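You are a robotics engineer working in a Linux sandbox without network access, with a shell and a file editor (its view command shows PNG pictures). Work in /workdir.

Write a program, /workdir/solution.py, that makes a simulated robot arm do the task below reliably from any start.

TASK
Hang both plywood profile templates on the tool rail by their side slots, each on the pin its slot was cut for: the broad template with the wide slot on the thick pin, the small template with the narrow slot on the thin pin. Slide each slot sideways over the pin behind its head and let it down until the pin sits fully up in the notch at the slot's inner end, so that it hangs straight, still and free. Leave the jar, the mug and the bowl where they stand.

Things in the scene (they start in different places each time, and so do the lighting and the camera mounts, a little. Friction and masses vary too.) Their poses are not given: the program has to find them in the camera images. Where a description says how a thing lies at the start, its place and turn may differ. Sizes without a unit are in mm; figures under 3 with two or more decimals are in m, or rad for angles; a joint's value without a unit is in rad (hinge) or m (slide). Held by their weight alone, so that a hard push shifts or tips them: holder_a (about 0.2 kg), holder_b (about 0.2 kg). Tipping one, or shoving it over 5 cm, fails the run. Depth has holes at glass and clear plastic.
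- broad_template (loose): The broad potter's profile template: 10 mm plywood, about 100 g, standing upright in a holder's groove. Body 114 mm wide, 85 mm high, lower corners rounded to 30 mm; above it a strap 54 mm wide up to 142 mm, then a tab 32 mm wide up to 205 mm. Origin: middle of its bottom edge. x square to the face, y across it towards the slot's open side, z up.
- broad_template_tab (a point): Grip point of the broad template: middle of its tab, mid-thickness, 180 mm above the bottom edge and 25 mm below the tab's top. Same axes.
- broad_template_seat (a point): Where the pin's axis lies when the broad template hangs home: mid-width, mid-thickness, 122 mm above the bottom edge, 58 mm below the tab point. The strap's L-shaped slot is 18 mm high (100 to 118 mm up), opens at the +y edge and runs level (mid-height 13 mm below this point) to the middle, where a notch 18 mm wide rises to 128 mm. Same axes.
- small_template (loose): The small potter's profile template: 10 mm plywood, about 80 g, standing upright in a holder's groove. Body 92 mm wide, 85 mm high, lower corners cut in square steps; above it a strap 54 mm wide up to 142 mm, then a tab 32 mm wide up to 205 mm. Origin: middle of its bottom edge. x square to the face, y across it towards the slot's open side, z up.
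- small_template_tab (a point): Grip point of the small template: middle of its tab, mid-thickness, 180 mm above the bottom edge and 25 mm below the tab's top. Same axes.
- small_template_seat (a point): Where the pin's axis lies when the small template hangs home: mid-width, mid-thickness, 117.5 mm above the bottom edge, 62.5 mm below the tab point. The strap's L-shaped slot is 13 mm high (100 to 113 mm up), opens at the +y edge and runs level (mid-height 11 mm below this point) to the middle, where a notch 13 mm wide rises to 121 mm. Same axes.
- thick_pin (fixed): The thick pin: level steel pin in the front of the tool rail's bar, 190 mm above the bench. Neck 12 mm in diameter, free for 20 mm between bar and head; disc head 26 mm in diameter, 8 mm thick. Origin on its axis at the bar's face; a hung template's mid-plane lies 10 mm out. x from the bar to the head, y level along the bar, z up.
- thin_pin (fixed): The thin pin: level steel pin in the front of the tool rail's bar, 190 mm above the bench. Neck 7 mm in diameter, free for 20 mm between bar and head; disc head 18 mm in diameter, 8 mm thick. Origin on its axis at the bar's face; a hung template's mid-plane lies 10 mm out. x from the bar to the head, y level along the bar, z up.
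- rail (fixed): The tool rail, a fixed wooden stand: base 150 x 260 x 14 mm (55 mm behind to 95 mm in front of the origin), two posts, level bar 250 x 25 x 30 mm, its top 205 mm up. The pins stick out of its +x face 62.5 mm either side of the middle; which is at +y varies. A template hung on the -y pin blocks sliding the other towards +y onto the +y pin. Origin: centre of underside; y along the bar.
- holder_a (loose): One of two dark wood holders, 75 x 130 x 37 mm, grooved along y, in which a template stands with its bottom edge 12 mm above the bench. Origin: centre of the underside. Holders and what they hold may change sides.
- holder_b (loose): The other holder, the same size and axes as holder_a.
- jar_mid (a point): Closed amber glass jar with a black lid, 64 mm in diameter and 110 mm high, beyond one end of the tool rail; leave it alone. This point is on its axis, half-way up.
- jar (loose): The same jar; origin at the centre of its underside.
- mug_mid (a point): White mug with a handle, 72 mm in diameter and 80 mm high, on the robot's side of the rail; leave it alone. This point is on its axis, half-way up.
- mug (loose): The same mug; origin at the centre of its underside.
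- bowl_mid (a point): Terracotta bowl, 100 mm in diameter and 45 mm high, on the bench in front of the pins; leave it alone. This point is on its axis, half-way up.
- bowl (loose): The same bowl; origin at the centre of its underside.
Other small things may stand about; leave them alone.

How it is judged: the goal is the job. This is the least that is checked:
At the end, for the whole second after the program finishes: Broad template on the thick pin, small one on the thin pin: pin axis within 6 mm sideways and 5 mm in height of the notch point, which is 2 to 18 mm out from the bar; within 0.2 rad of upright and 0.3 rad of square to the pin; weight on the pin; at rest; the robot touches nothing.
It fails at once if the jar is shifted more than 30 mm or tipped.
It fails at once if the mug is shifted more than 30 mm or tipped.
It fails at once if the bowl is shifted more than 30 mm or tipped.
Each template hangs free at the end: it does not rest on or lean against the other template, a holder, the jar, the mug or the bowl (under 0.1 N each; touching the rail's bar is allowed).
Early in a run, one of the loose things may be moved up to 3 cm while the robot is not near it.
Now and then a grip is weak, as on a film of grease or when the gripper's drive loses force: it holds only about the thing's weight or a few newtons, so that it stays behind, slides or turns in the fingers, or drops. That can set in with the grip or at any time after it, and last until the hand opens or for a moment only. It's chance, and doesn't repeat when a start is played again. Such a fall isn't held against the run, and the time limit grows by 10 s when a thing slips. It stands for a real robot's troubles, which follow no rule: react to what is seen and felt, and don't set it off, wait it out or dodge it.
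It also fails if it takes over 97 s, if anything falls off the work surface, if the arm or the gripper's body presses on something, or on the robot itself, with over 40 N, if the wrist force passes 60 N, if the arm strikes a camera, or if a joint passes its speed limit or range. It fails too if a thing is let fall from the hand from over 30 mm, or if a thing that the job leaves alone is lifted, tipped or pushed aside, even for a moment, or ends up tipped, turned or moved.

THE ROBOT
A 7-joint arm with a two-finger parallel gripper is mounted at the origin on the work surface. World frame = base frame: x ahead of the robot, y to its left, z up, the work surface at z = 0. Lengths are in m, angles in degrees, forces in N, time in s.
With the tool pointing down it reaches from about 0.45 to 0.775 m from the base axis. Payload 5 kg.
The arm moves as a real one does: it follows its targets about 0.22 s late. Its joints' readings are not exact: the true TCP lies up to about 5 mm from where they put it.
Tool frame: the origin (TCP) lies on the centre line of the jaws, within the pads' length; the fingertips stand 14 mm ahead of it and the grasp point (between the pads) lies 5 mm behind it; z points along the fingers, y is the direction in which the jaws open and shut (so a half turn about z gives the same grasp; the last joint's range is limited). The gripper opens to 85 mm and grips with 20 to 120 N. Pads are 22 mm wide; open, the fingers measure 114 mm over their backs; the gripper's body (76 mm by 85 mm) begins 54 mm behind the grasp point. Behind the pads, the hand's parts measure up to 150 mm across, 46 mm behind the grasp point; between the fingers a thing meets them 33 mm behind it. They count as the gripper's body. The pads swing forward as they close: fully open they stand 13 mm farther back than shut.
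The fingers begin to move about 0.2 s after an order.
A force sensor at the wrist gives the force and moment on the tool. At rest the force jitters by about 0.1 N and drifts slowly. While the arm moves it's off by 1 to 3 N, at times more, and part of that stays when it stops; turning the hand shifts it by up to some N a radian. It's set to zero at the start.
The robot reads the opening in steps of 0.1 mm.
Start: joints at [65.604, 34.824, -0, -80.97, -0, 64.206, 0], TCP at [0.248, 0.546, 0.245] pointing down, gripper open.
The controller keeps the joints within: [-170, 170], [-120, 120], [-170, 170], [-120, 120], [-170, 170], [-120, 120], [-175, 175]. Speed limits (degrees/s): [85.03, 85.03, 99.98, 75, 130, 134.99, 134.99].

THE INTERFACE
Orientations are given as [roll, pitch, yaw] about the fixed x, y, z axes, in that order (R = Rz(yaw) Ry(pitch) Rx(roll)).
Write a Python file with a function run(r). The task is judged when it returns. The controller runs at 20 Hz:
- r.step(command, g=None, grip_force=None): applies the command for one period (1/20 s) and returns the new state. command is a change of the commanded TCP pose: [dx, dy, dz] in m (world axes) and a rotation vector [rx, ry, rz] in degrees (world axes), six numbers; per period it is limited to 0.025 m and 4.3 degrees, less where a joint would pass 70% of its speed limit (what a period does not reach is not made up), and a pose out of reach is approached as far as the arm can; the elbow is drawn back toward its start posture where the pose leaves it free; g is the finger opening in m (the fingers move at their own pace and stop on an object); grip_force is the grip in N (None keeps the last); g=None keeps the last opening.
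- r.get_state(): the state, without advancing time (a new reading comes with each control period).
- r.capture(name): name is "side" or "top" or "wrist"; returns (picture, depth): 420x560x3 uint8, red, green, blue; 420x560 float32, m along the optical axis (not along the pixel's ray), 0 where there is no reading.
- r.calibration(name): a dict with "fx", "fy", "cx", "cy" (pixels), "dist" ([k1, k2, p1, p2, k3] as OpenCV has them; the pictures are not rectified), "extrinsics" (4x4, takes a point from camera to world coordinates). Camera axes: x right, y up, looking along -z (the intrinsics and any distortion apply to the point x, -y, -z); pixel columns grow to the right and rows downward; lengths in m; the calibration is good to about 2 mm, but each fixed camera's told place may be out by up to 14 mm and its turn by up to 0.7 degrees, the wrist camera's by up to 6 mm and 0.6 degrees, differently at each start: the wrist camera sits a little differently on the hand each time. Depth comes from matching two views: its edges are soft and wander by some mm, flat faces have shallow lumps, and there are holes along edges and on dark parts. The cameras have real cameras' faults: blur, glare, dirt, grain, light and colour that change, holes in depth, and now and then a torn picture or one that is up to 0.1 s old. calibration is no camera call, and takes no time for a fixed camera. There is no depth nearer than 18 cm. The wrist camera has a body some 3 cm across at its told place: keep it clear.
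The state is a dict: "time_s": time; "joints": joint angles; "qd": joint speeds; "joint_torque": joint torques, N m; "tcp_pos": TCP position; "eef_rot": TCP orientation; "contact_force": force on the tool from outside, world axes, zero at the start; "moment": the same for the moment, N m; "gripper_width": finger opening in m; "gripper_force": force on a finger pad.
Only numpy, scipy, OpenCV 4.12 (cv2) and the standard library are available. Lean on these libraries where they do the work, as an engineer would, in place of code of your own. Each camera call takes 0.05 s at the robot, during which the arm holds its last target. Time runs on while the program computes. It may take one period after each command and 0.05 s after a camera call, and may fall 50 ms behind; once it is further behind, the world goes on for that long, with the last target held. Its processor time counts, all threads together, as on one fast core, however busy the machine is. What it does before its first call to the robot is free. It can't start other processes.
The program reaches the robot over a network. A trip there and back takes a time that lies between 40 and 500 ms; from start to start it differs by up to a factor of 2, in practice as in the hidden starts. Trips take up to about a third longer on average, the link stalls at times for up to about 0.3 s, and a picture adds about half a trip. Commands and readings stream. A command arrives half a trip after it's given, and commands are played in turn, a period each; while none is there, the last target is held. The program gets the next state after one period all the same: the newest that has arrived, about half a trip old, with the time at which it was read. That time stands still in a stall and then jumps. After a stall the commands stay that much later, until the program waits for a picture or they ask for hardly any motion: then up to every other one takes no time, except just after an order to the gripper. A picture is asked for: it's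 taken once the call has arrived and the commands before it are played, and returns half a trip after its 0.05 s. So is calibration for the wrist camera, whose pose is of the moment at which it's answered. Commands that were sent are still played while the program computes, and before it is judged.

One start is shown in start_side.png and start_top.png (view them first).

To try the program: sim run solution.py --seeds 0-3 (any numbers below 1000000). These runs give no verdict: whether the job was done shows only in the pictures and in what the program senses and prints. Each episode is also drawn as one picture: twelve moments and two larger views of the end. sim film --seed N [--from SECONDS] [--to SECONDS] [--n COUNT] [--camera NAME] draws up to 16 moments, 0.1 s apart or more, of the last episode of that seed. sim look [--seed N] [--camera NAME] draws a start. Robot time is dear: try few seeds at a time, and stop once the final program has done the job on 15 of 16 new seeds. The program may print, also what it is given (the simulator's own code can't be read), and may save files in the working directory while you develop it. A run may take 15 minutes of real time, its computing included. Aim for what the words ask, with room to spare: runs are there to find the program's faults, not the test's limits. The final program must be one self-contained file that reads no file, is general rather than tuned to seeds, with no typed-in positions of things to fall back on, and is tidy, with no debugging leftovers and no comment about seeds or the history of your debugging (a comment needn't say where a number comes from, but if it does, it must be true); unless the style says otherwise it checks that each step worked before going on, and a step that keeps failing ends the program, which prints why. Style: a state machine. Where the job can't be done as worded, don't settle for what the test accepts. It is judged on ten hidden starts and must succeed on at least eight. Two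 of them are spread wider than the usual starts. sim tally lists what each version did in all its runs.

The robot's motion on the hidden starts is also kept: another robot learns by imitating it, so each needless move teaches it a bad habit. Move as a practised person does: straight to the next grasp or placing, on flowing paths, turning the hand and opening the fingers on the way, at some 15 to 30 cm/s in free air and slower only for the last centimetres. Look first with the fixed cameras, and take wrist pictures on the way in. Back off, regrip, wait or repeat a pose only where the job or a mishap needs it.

View /workdir/start_side.png

View /workdir/start_top.png

```bash
cd /workdir; ls -la; sim --help; sim run --help; sim look --help; sim film --help; nproc; python3 -V; python3 -c "import matplotlib; print(1)"
```

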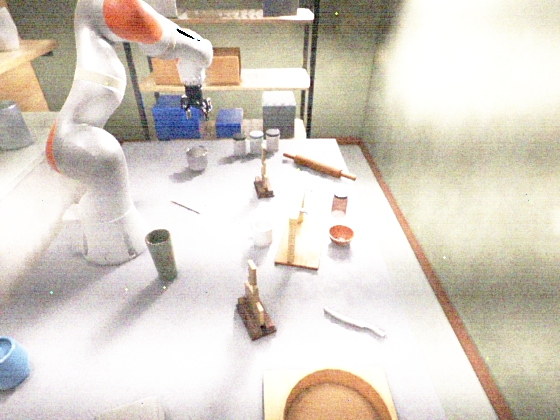

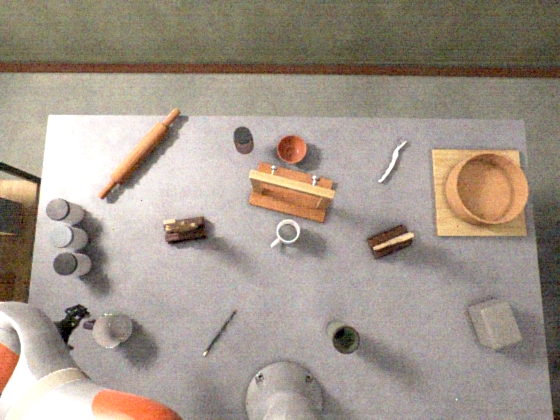

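```text
total 800
drwxr-xr-x  3 agent agent   4096 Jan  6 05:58 .
drwxr-xr-x 23 root  root    4096 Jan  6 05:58 ..
drwxr-xr-x  2 agent agent   4096 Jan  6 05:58 pics
-rw-r--r--  1 agent agent 382404 Jan  1  1970 start_side.png
-rw-r--r--  1 agent agent 418949 Jan  1  1970 start_top.png
usage: sim [-h] {run,look,film,tally} ...

positional arguments:
  {run,look,film,tally}

options:
  -h, --help            show this help message and exit
usage: sim run [-h] [--seeds SEEDS] [--film] program

positional arguments:
  program

options:
  -h, --help     show this help message and exit
  --seeds SEEDS
  --film
usage: sim look [-h] [--seed SEED] [--camera CAMERA]

options:
  -h, --help       show this help message and exit
  --seed SEED
  --camera CAMERA
usage: sim film [-h] [--seed SEED] [--from START] [--to STOP] [--n N]
                [--camera CAMERA]

options:
  -h, --help       show this help message and exit
  --seed SEED
  --from START
  --to STOP
  --n N
  --camera CAMERA
4
Python 3.13.15
Traceback (most recent call last):
  File "<string>", line 1, in <module>
    import matplotlib; print(1)
    ^^^^^^^^^^^^^^^^^
ModuleNotFoundError: No module named 'matplotlib'
```

```bash
cd /workdir; for s in 1 2 3 4; do sim look --seed $s --camera top; done; sim look --seed 1 --camera wrist; sim look --seed 1; ls pics; sim tally
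```

```text
picture: /workdir/pics/look_1.png
picture: /workdir/pics/look_2.png
picture: /workdir/pics/look_3.png
picture: /workdir/pics/look_4.png
picture: /workdir/pics/look_5.png
picture: /workdir/pics/look_6.png
look_1.png
look_2.png
look_3.png
look_4.png
look_5.png
look_6.png
no runs yet
```

```bash
cd /workdir; python3 -c "
import cv2,numpy as np
I=[cv2.imread(f'pics/look_{i}.png') for i in range(1,7)]
print([i.shape for i in I])
I=[cv2.resize(i,(560,420)) for i in I]
cv2.imwrite('m.png',np.vstack([np.hstack(I[:3]),np.hstack(I[3:])]))"
```

View /workdir/m.png

```text
[(420, 560, 3), (420, 560, 3), (420, 560, 3), (420, 560, 3), (420, 560, 3), (420, 560, 3)]
```

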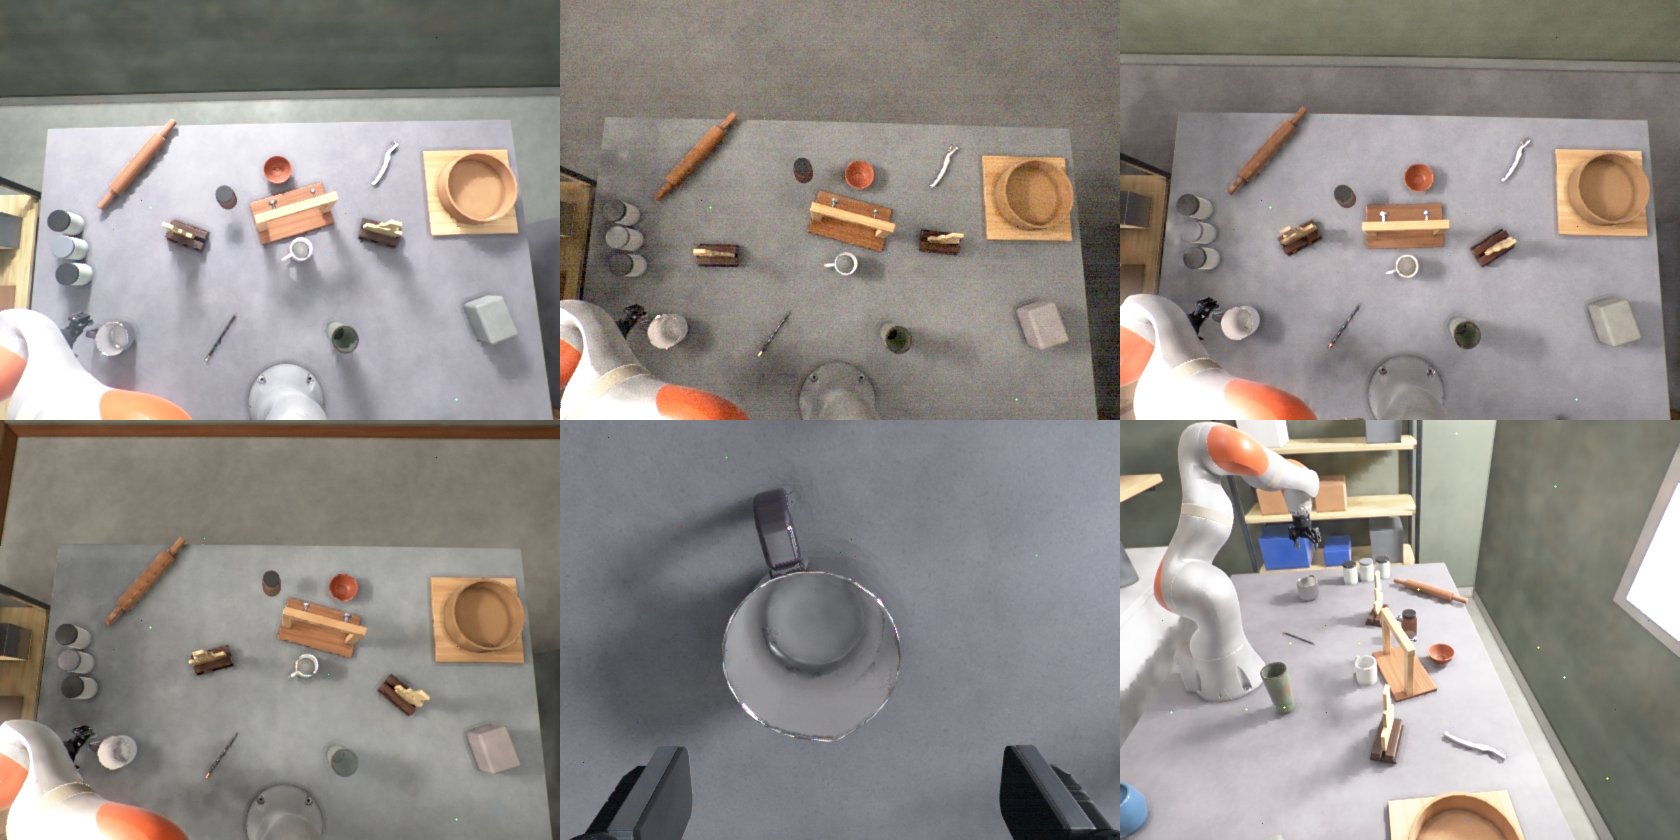

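```bash
cd /workdir; mkdir -p d; cat > grab.py <<'E'
import numpy as np, pickle, time, os
def run(r):
    out={}
    s=r.get_state(); print(s)
    for n in ['top','side','top','side','wrist']:
        im,d=r.capture(n); c=r.calibration(n)
        out.setdefault(n,[]).append((im,d,c)); print(n,r.get_state()['time_s'])
    for n in out: print(n,out[n][0][2])
    out['s']=s
    k=len([f for f in os.listdir('/workdir/d') if f.startswith('g')])
    pickle.dump(out,open(f'/workdir/d/g{k}.pkl','wb'))
E
time sim run grab.py --seeds 0; ls d pics
```

```text
seed 0: ran (2.85 s)
  peaks (forces smoothed over 0.04 s; joint_speed as a share of its limit): {'wrist_N': 0.03, 'joint_speed': 0.0}
  printed:
    {'time_s': 0.0, 'joints': array([ 6.56035710e+01,  3.48243320e+01,  1.78350103e-04, -8.09703422e+01,
           -1.76329450e-06,  6.42054465e+01,  1.77850339e-04]), 'qd': array([-0.08446467, -0.03565787, -0.0683841 , -0.00447677,  0.04221704,
            0.1573081 ,  0.01557382]), 'joint_torque': array([-1.80206235e-02, -5.81741028e+01, -5.29958697e-01,  2.38513062e+01,
           -6.43509156e-01,  1.56779271e-02,  1.31079611e-02]), 'tcp_pos': array([0.24782258, 0.54641655, 0.24532188]), 'eef_rot': array([-1.79999900e+02,  1.20723245e-04,  6.56035404e+01]), 'contact_force': array([0., 0., 0.]), 'moment': array([-0.00142449, -0.00092141, -0.00214265]), 'gripper_force': 0.0, 'gripper_width': 0.085426}
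    top 0.2083
    side 0.525
    top 0.8
    side 1.05
    wrist 1.4833
    top {'fx': 376.80125, 'fy': 376.74, 'cx': 274.90625, 'cy': 213.9625, 'dist': array([-0.04981,  0.05189, -0.00034,  0.00079, -0.01515]), 'extrinsics': array([[-1.29932821e-02,  9.86066168e-01, -1.65845369e-01,
             4.04057563e-01],
           [-9.99914928e-01, -1.26233366e-02,  3.28457550e-03,
             2.06901088e-02],
           [ 1.14528687e-03,  1.65873938e-01,  9.86146300e-01,
             1.26034407e+00],
           [ 0.00000000e+00,  0.00000000e+00,  0.00000000e+00,
             1.00000000e+00]])}
    side {'fx': 344.45250000000004, 'fy': 343.56, 'cx': 272.12375, 'cy': 211.46875, 'dist': array([-0.05142,  0.05377, -0.00019,  0.00067, -0.01749]), 'extrinsics': array([[ 0.99810528,  0.03447276, -0.05096555,  0.52617269],
           [-0.06150618,  0.5817146 , -0.81106418, -0.95745574],
           [ 0.00168778,  0.81266214,  0.5827327 ,  0.83224513],
           [ 0.        ,  0.        ,  0.        ,  1.        ]])}
    wrist {'fx': 532.1750000000001, 'fy': 532.1750000000001, 'cx': 272.5, 'cy': 216.9375, 'dist': array([0.0151, 0.    , 0.    , 0.    , 0.    ]), 'extrinsics': array([[ 9.10904049e-01,  3.92719761e-01,  1.26589902e-01,
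             2.74181552e-01],
           [-4.12617932e-01,  8.66598573e-01,  2.80630281e-01,
             6.20914715e-01],
           [ 5.06428423e-04, -3.07860523e-01,  9.51431365e-01,
             3.73432160e-01],
           [ 0.00000000e+00,  0.00000000e+00,  0.00000000e+00,
             1.00000000e+00]])}
1 run
d:
g0.pkl

pics:
look_1.png
look_2.png
look_3.png
look_4.png
look_5.png
look_6.png

real	0m19.321s
user	0m0.045s
sys	0m0.133s
```

```bash
cd /workdir; sim run grab.py --seeds 1-5 | grep -E "^seed|top [0-9]|wrist [0-9]"; ls d
cat > vis.py <<'E'
import numpy as np, cv2, pickle
def cloud(d,c):
    K=np.array([[c['fx'],0,c['cx']],[0,c['fy'],c['cy']],[0,0,1]])
    v,u=np.mgrid[:420,:560]
    p=cv2.undistortPoints(np.c_[u.ravel(),v.ravel()].astype(np.float32)[:,None],K,np.array(c['dist'])).reshape(420,560,2)
    P=np.dstack([p[...,0]*d,-p[...,1]*d,-d]); T=c['extrinsics']
    return P@T[:3,:3].T+T[:3,3]
def hm(d,c,lo=-.02,hi=.25):
    z=cloud(d,c)[...,2]
    o=cv2.applyColorMap(np.clip((z-lo)/(hi-lo)*255,0,255).astype(np.uint8),cv2.COLORMAP_TURBO); o[d==0]=0
    return o
E
python3 -c "
from vis import *
R=[]
for k in [0,1,2]:
    g=pickle.load(open(f'd/g{k}.pkl','rb'))
    im,d,c=g['top'][0]; a=np.vstack([im[120:300,130:450,::-1],hm(d,c)[120:300,130:450]])
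    im,d,c=g['side'][0]; b=np.vstack([im[130:350,200:380,::-1],hm(d,c)[130:350,200:380]])
    R.append(np.vstack([cv2.resize(a,(640,720),interpolation=0),cv2.resize(np.hstack([b[:220],b[220:]]),(640,391),interpolation=0)]))
cv2.imwrite('m.png',np.hstack(R))"
```

View /workdir/m.png

```text
seed 1: ran (3.07 s)
    top 0.2167
    top 0.8667
    wrist 1.675
seed 2: ran (2.95 s)
    top 0.2167
    top 0.8167
    wrist 1.5667
seed 3: ran (2.53 s)
    top 0.1583
    top 0.6167
    wrist 1.175
seed 4: ran (2.63 s)
    top 0.1833
    top 0.6583
    wrist 1.275
seed 5: ran (2.64 s)
    top 0.1833
    top 0.6667
    wrist 1.275
g0.pkl
g1.pkl
g2.pkl
g3.pkl
g4.pkl
g5.pkl
```

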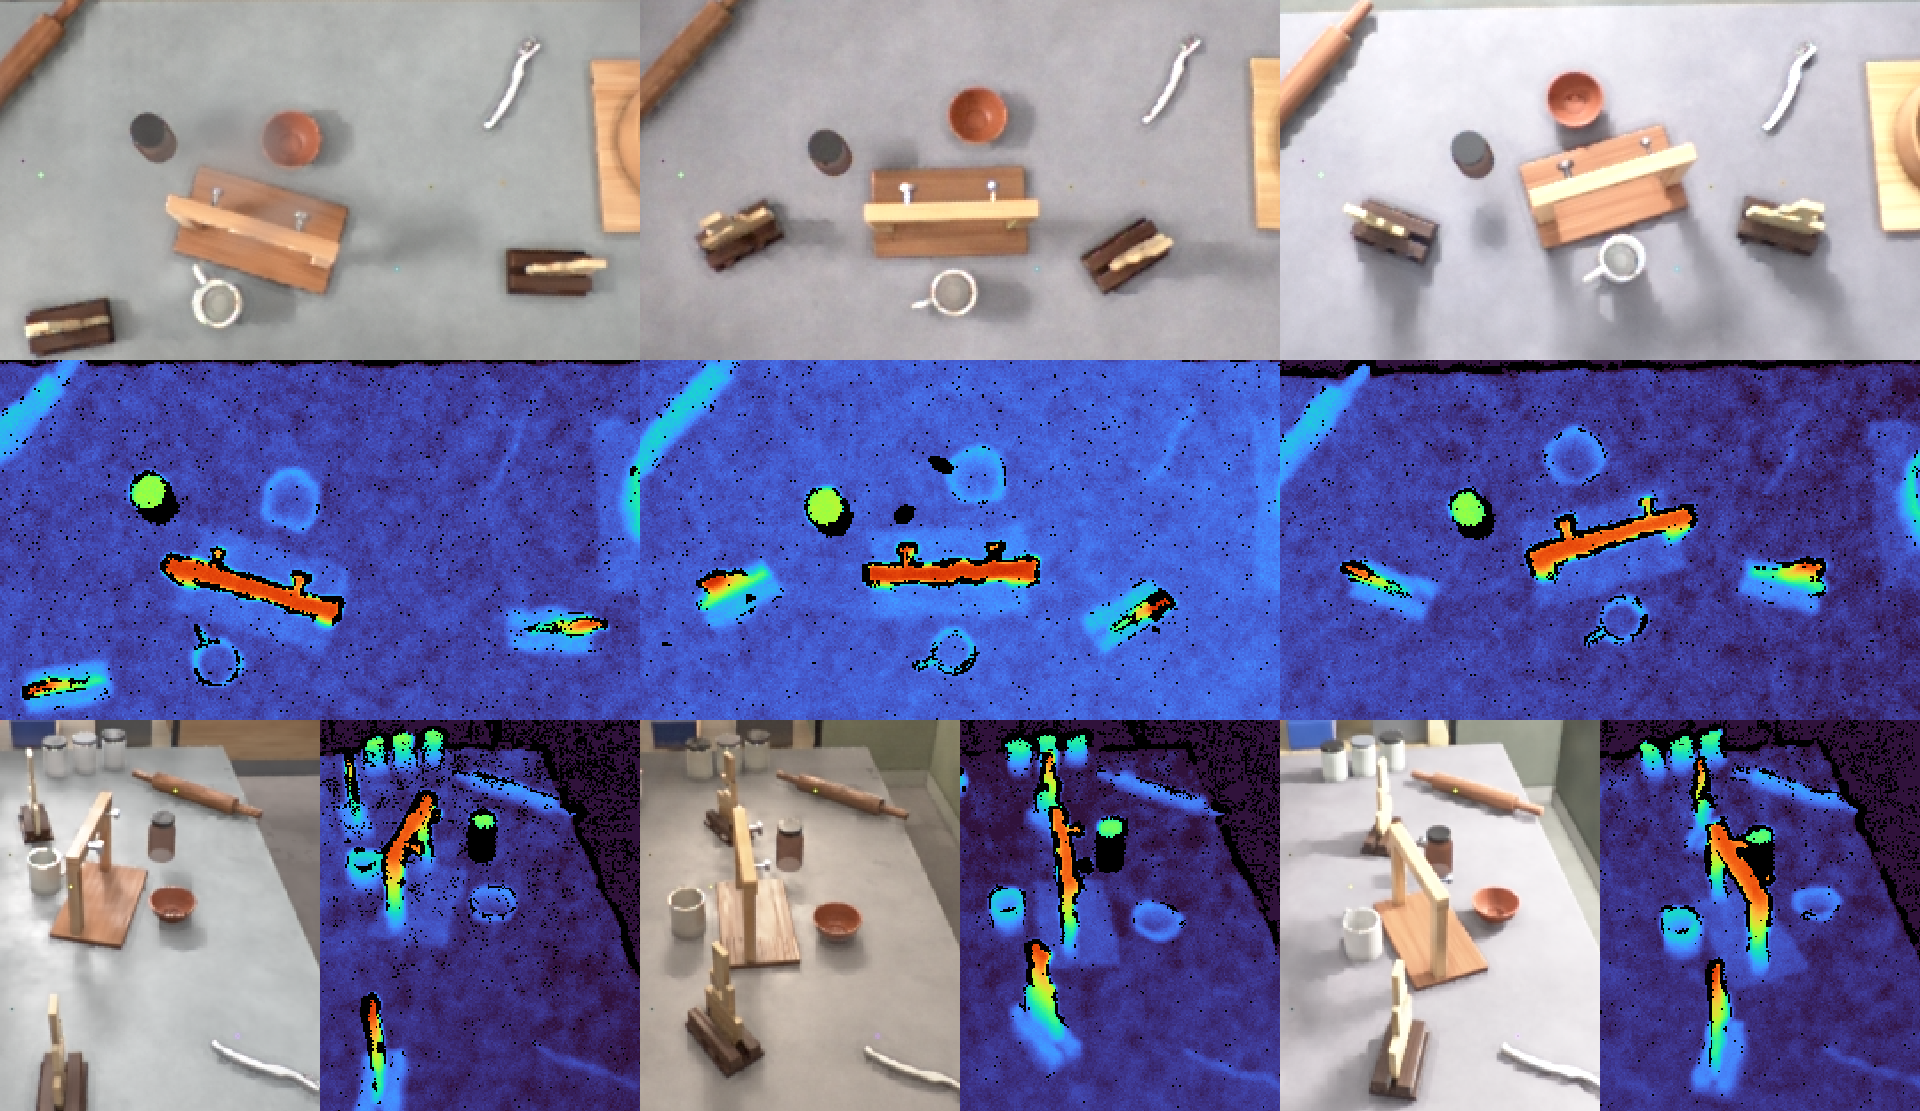

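```bash
cd /workdir; cat > t1.py <<'E'
from vis import *
from scipy.spatial.transform import Rotation as Rot
def level(P,ok,c):
    m=ok&(abs(P[...,2])<.04)&(P[...,0]>.15)&(P[...,0]<.8)&(abs(P[...,1])<.55)
    Q=P[m][::7]; k=np.ones(len(Q),bool)
    for t in (.02,.01,.006):
        A=np.c_[Q[:,:2],np.ones(len(Q))]; w=np.linalg.lstsq(A[k],Q[k,2],rcond=None)[0]; k=abs(A@w-Q[:,2])<t
    print(w,(A@w-Q[:,2])[k].std())
    R=Rot.from_rotvec([-w[1],w[0],0]).as_matrix(); o=c['extrinsics'][:3,3]
    P=(P-o)@R.T+o; P[...,2]-=np.median(P[m][:,2]); return P
R=[]
for k in range(6):
    g=pickle.load(open(f'd/g{k}.pkl','rb')); row=[]
    for n in ['top','side']:
        im,d,c=g[n][0]; P=level(cloud(d,c),d>0,c)
        Q=P[d>0]; C=im[d>0]; o=np.argsort(Q[:,2]);Q=Q[o];C=C[o]
        u=((.6-Q[:,1])/.004).astype(int); v=((.9-Q[:,0])/.004).astype(int); m=(u>=0)&(u<300)&(v>=0)&(v<160)
        H=np.zeros((160,300)); H[v[m],u[m]]=Q[m,2]
        row.append(cv2.resize(cv2.applyColorMap(np.clip(H/.25*255,0,255).astype(np.uint8),cv2.COLORMAP_TURBO),None,fx=2,fy=2,interpolation=0))
    R.append(np.vstack(row))
cv2.imwrite('m.png',np.vstack([np.hstack(R[:3]),np.hstack(R[3:])]))
E
python3 t1.py
```

View /workdir/m.png

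```text
[-0.00211311  0.00203805  0.00101315] 0.0028737069956964816
[-0.00869164  0.00795616 -0.00325919] 0.002593082719988956
[-0.0012939  -0.0088449   0.01039088] 0.0029805153413988987
[ 0.0048325  -0.0106994  -0.01353542] 0.0024791392879247656
[-0.00052969  0.00948124 -0.00368464] 0.0029257208415092925
[-0.00362718 -0.00032949 -0.00671408] 0.0026165496605041914
[-1.97379670e-03 -6.69686003e-05 -4.91080227e-03] 0.0029288100140985947
[-0.00265667  0.00674681  0.00149469] 0.002660217462468797
[0.00556073 0.00200515 0.0002548 ] 0.0029583574104069528
[ 0.01206427  0.00558471 -0.00566636] 0.0025751767527334305
[ 0.0007275   0.00012729 -0.00394209] 0.002906015995785982
[0.00468169 0.00647997 0.00166733] 0.0025795662754132375
```

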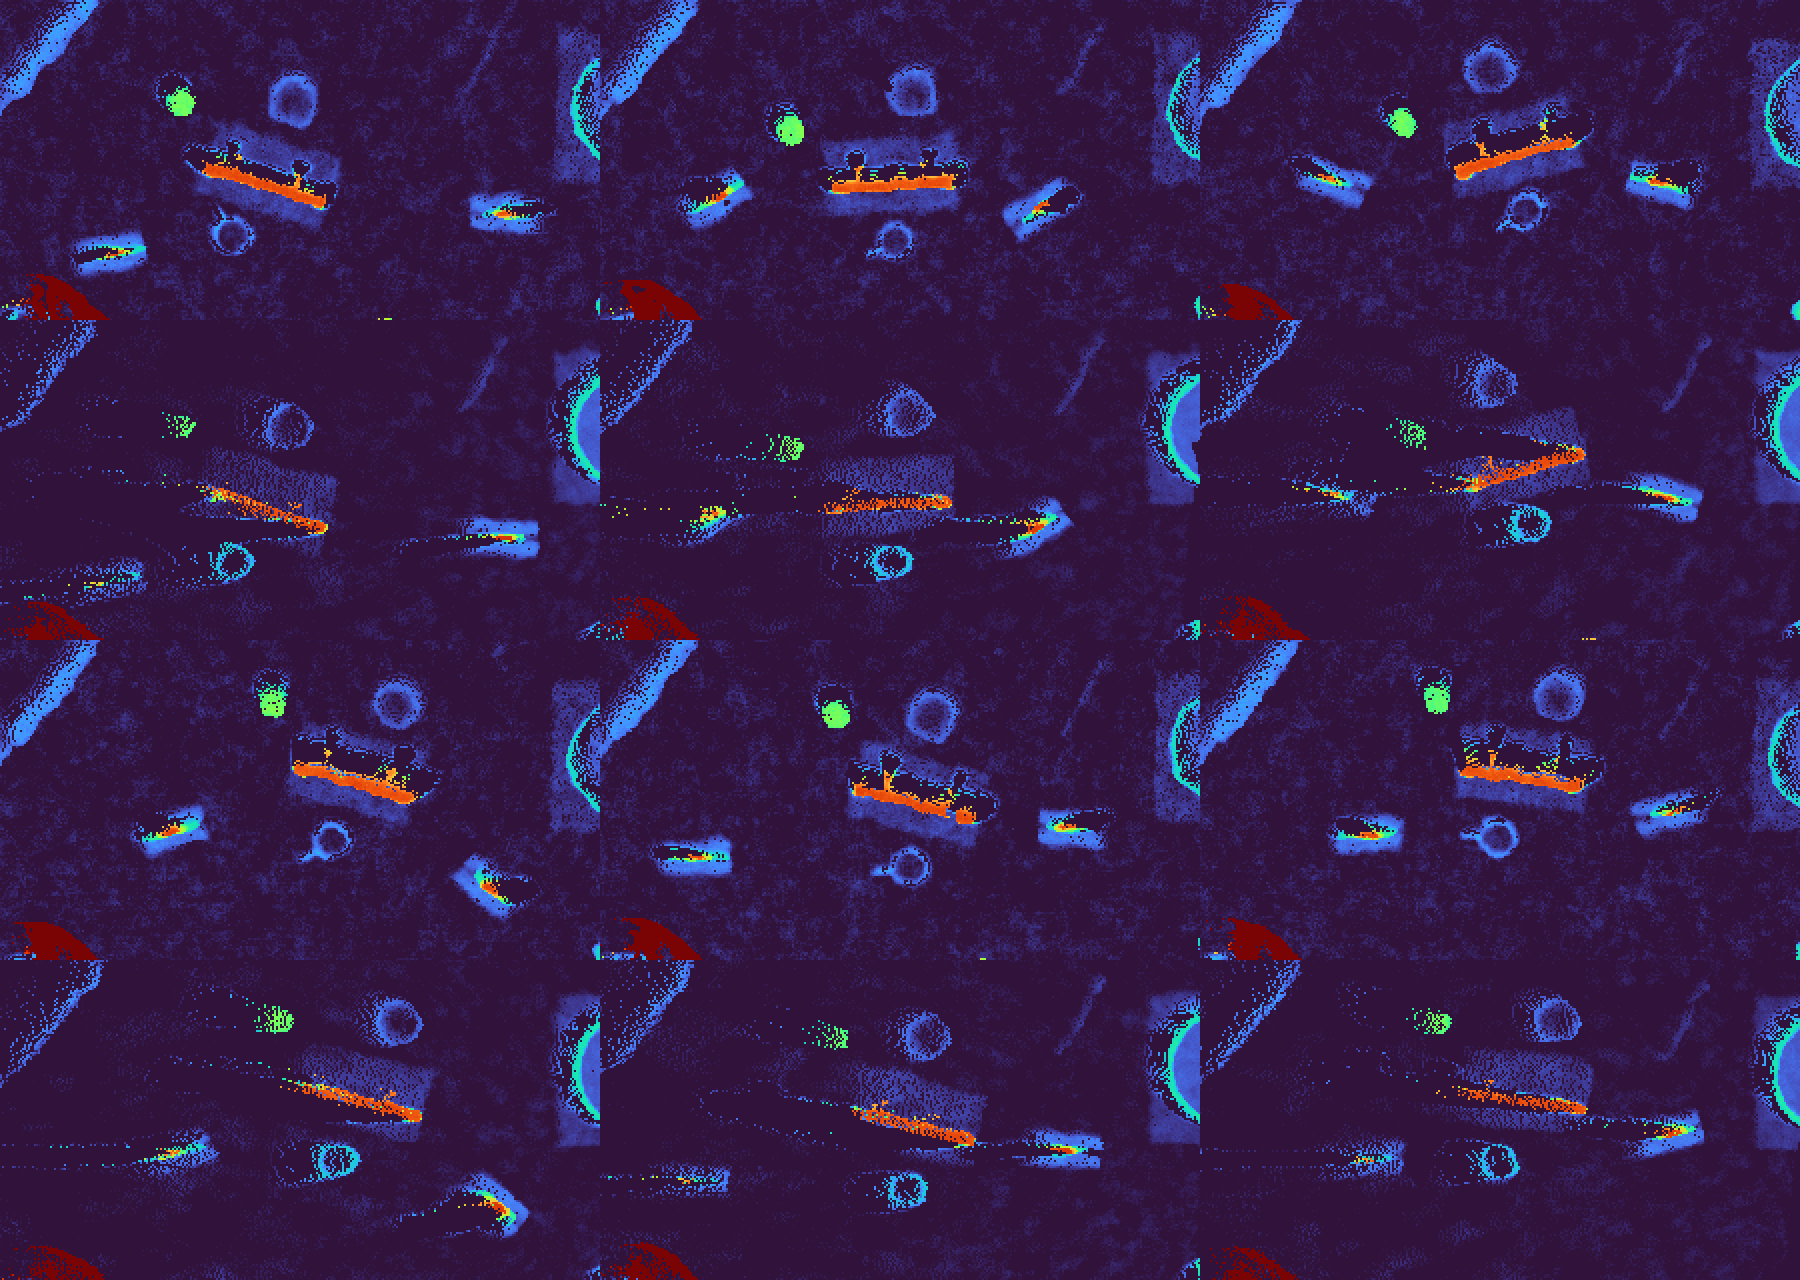

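```bash
cd /workdir; cat > coarse.py <<'E'
import numpy as np, cv2
from scipy.spatial.transform import Rotation as Rot
def cloud(d,c):
    K=np.array([[c['fx'],0,c['cx']],[0,c['fy'],c['cy']],[0,0,1]])
    v,u=np.mgrid[:420,:560]
    p=cv2.undistortPoints(np.c_[u.ravel(),v.ravel()].astype(np.float32)[:,None],K,np.array(c['dist'])).reshape(420,560,2)
    P=np.dstack([p[...,0]*d,-p[...,1]*d,-d]); T=c['extrinsics']
    return P@T[:3,:3].T+T[:3,3]
def level(P,ok,c):
    m=ok&(abs(P[...,2])<.04)&(P[...,0]>.15)&(P[...,0]<.8)&(abs(P[...,1])<.55)
    Q=P[m][::7]; k=np.ones(len(Q),bool)
    for t in (.02,.01,.006):
        A=np.c_[Q[:,:2],np.ones(len(Q))]; w=np.linalg.lstsq(A[k],Q[k,2],rcond=None)[0]; k=abs(A@w-Q[:,2])<t
    R=Rot.from_rotvec([-w[1],w[0],0]).as_matrix(); o=c['extrinsics'][:3,3]
    P=(P-o)@R.T+o; P[...,2]-=np.median(P[m][:,2]); return P
def axis(Q):
    c=Q.mean(0); w,V=np.linalg.eigh(np.cov((Q-c).T)); a=V[:,1]*np.sign(V[1,1]); n=np.array([a[1],-a[0]])
    s=np.percentile((Q-c)@a,[2,98]); t=np.percentile((Q-c)@n,[5,95])
    return c+a*s.mean()+n*t.mean(), np.arctan2(n[1],n[0]), s[1]-s[0], t[1]-t[0]
def coarse(im,d,c):
    P=level(cloud(d,c),d>0,c); z=P[...,2]; r=np.hypot(P[...,0],P[...,1])
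    ws=(d>0)&(r>.3)&(r<.85)&(P[...,0]>.25)
    n,L=cv2.connectedComponents((ws&(z>.19)&(z<.225)).astype(np.uint8))
    k=np.argmax(np.bincount(L.ravel())[1:])+1
    rail=axis(P[L==k][:,:2])
    n,L=cv2.connectedComponents(cv2.morphologyEx((ws&(z>.022)&(z<.23)).astype(np.uint8),cv2.MORPH_CLOSE,np.ones((3,3))))
    H=[]
    for k in range(1,n):
        Q=P[(L==k)&(d>0)]
        if len(Q)<150 or (Q[:,2]>.13).sum()<5: continue
        a=axis(Q[Q[:,2]>.022][:,:2])
        if .09<a[2]<.17 and .04<a[3]<.1: H.append(a)
    return rail,sorted(H,key=lambda h:-h[0][1])
if __name__=='__main__':
    import pickle
    for k in range(6):
        g=pickle.load(open(f'd/g{k}.pkl','rb'))
        for i in (0,1):
            r,H=coarse(*g['top'][i])
            print(k,[np.round(np.r_[h[0],np.degrees(h[1]),h[2:]],3).tolist() for h in [r]+H])
E
python3 coarse.py
cat coarse.py | sed '/^if __name__/,$d' > ex.py; cat >> ex.py <<'E'
import pickle,os
def run(r):
    s=r.get_state(); log=[]; shots=[]
    cw=r.calibration('wrist'); im,d=r.capture('top'); ct=r.calibration('top')
    rail,H=coarse(im,d,ct); print(rail,H)
    S=dict(p=s['tcp_pos'].copy(),y=s['eef_rot'][2])
    def st(c,g=None,f=None):
        x=r.step(c,g,f); log.append((S['p'].copy(),S['y'],x)); return x
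    def go(p,y,v=.2,g=None):
        p0,y0=S['p'].copy(),S['y']; n=int(max(np.linalg.norm(p-p0)/v*1.5,abs(y-y0)/60*1.5,.4)*20)
        for i in range(1,n+1):
            t=i/n; t=t*t*(3-2*t); q=p0+(p-p0)*t; yy=y0+(y-y0)*t
            c=np.r_[q-S['p'],0,0,yy-S['y']]; S['p']=q;S['y']=yy; st(c,g)
    def shot(n):
        for i in range(10): st(np.zeros(6))
        im,d=r.capture('wrist'); c=r.calibration('wrist'); x=st(np.zeros(6)); shots.append((n,im,d,c,x))
        print(n,round(x['time_s'],2),np.round((x['tcp_pos']-S['p'])*1e3,2),np.round(x['eef_rot']-[180,0,S['y']],2),x['contact_force'].round(2),x['gripper_width'])
    def at(h,x,y,z):
        c,sn=np.cos(h[1]),np.sin(h[1]); return np.array([h[0][0]+c*x-sn*y,h[0][1]+sn*x+c*y,z])
    h=H[0]; Y=90+np.degrees(h[1])
    go(at(h,-.07,0,.28),Y); shot('a')
    go(at(h,-.04,0,.26),Y+30); shot('b')
    go(at(h,0,0,.26),Y); shot('c')
    go(at(h,0,0,.187),Y,.1); shot('d')
    st(np.zeros(6),0,60)
    for i in range(15): st(np.zeros(6))
    shot('e')
    go(at(h,0,0,.33),Y); shot('f')
    Y=90+np.degrees(rail[1])
    go(at(rail,.09,.2,.33),Y); go(at(rail,.09,.02,.30),Y); shot('g')
    go(at(rail,.075,.01,.256),Y); shot('h')
    go(at(rail,.075,-.115,.256),Y); shot('i')
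    k=len([f for f in os.listdir('/workdir/d') if f.startswith('e')])
    pickle.dump(dict(shots=shots,log=log,cw=cw,s0=s,top=(im,d,ct),rail=rail,H=H),open(f'/workdir/d/e{k}.pkl','wb'))
E
sim run ex.py --seeds 1
```

```text
0 [[0.53, 0.07, -16.919, 0.237, 0.018], [0.393, 0.375, 12.68, 0.127, 0.057], [0.472, -0.409, -10.859, 0.13, 0.06]]
0 [[0.531, 0.071, -17.177, 0.238, 0.017], [0.393, 0.377, 15.457, 0.133, 0.058], [0.471, -0.406, -9.106, 0.123, 0.056]]
1 [[0.529, 0.015, 3.349, 0.226, 0.016], [0.499, 0.366, 33.197, 0.123, 0.051], [0.484, -0.277, 37.752, 0.125, 0.059]]
1 [[0.53, 0.018, 2.87, 0.227, 0.015], [0.5, 0.367, 35.396, 0.126, 0.051], [0.484, -0.276, 38.851, 0.125, 0.06]]
2 [[0.587, -0.028, 15.354, 0.229, 0.018], [0.536, 0.33, -14.743, 0.125, 0.055], [0.528, -0.321, -18.685, 0.125, 0.049]]
2 [[0.587, -0.03, 15.881, 0.229, 0.02], [0.535, 0.33, -13.579, 0.127, 0.059], [0.526, -0.317, -19.34, 0.123, 0.041]]
3 [[0.614, -0.108, -15.352, 0.229, 0.02], [0.515, 0.252, 22.786, 0.124, 0.051], [0.404, -0.373, -46.331, 0.118, 0.055]]
3 [[0.616, -0.107, -15.17, 0.228, 0.02], [0.516, 0.252, 23.93, 0.123, 0.052], [0.405, -0.373, -46.32, 0.12, 0.052]]
4 [[0.579, -0.003, -13.923, 0.181, 0.018], [0.463, 0.405, 7.637, 0.128, 0.057], [0.516, -0.34, -15.333, 0.12, 0.054]]
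4 [[0.571, -0.029, -14.337, 0.23, 0.02], [0.462, 0.406, 7.315, 0.132, 0.057], [0.52, -0.343, -8.181, 0.119, 0.057]]
5 [[0.624, -0.043, -8.464, 0.228, 0.019], [0.508, 0.263, 11.998, 0.126, 0.052], [0.554, -0.334, 8.762, 0.122, 0.054]]
5 [[0.625, -0.041, -9.247, 0.231, 0.019], [0.508, 0.263, 15.327, 0.126, 0.052], [0.554, -0.333, 9.524, 0.119, 0.054]]
seed 1: ran (21.97 s, 0.05 s of it while the program computed)
  peaks (forces smoothed over 0.04 s; joint_speed as a share of its limit): {'wrist_N': 8.14, 'joint_speed': 0.4}
  printed:
    (array([ 0.58716173, -0.0278458 ]), np.float64(0.2621985258911254), np.float64(0.22993805657457492), np.float64(0.01767188646696915)) [(array([0.53525094, 0.32988183]), np.float64(-0.2916580071578219), np.float64(0.12359732013656174), np.float64(0.055203956746614644)), (array([ 0.52749827, -0.31949887]), np.float64(-0.3062462247892059), np.float64(0.1265357690914028), np.float64(0.04563772180087328))]
    a 3.75 [ 0.02 -0.02  0.  ] [-0.  0. -0.] [ 0.35  0.46 -0.04] 0.085426
    b 5.55 [-0.  0.  0.] [-0.  0. -0.] [0.33 0.72 0.28] 0.085426
    c 7.35 [ 0.01 -0.02  0.  ] [-0.  0.  0.] [ 0.22  0.1  -0.02] 0.085426
    d 9.48 [ 0.02 -0.03  0.01] [-0.  0. -0.] [0.13 0.34 0.23] 0.085426
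    e 11.34 [0.24 0.1  0.29] [-0.03 -0.03 -0.  ] [0.74 0.18 5.97] 0.009317
    f 13.45 [-0.01 -0.02 -0.04] [-360.    0.   -0.] [ 0.31  0.01 -0.78] 0.009317
    g 17.07 [-0.02  0.   -0.04] [-360.   -0.   -0.] [ 0.26  0.51 -0.81] 0.009317
    h 18.52 [-0.02  0.01 -0.03] [-360.   -0.    0.] [ 0.34  0.5  -0.5 ] 0.009317
    i 20.49 [-0.02  0.01 -0.04] [-360.   -0.   -0.] [ 0.41  0.64 -0.87] 0.009317
seed 1 drawn, picture: /workdir/pics/film_7_1.png
1 run
```

```bash
cd /workdir; cat > show.py <<'E'
from vis import *
import sys
g=pickle.load(open(sys.argv[1],'rb'))
A=[s[1][...,::-1] for s in g['shots']]; B=[hm(s[2],s[3]) for s in g['shots']]
for X,n in((A,'m.png'),(B,'m2.png')):
    while len(X)%3: X.append(X[0]*0)
    cv2.imwrite(n,np.vstack([np.hstack(X[i:i+3]) for i in range(0,len(X),3)]))
from scipy.spatial.transform import Rotation as Rot
for s in g['shots']:
    T=np.eye(4);T[:3,:3]=Rot.from_euler('xyz',s[4]['eef_rot'],degrees=True).as_matrix();T[:3,3]=s[4]['tcp_pos']
    X=np.linalg.inv(T)@s[3]['extrinsics']; print(X[:3,3].round(5),Rot.from_matrix(X[:3,:3]).as_euler('xyz',degrees=True).round(3))
E
python3 show.py d/e0.pkl
```

View /workdir/m.png

View /workdir/m2.png

View /workdir/pics/film_7_1.png

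```text
[ 0.07874 -0.00678 -0.12811] [1.62071e+02 2.80000e-02 8.99720e+01]
[ 0.07874 -0.00677 -0.12811] [1.6207e+02 2.9000e-02 8.9974e+01]
[ 0.07874 -0.00678 -0.12811] [1.62071e+02 2.80000e-02 8.99710e+01]
[ 0.07874 -0.00677 -0.12811] [1.6207e+02 2.9000e-02 8.9973e+01]
[ 0.07873 -0.00677 -0.1281 ] [1.62069e+02 2.80000e-02 8.99740e+01]
[ 0.07873 -0.00676 -0.1281 ] [1.6207e+02 3.0000e-02 8.9975e+01]
[ 0.07873 -0.00677 -0.1281 ] [1.62068e+02 2.80000e-02 8.99730e+01]
[ 0.07874 -0.00677 -0.12812] [1.6207e+02 2.9000e-02 8.9973e+01]
[ 0.07874 -0.00677 -0.12811] [1.6207e+02 2.9000e-02 8.9973e+01]
```

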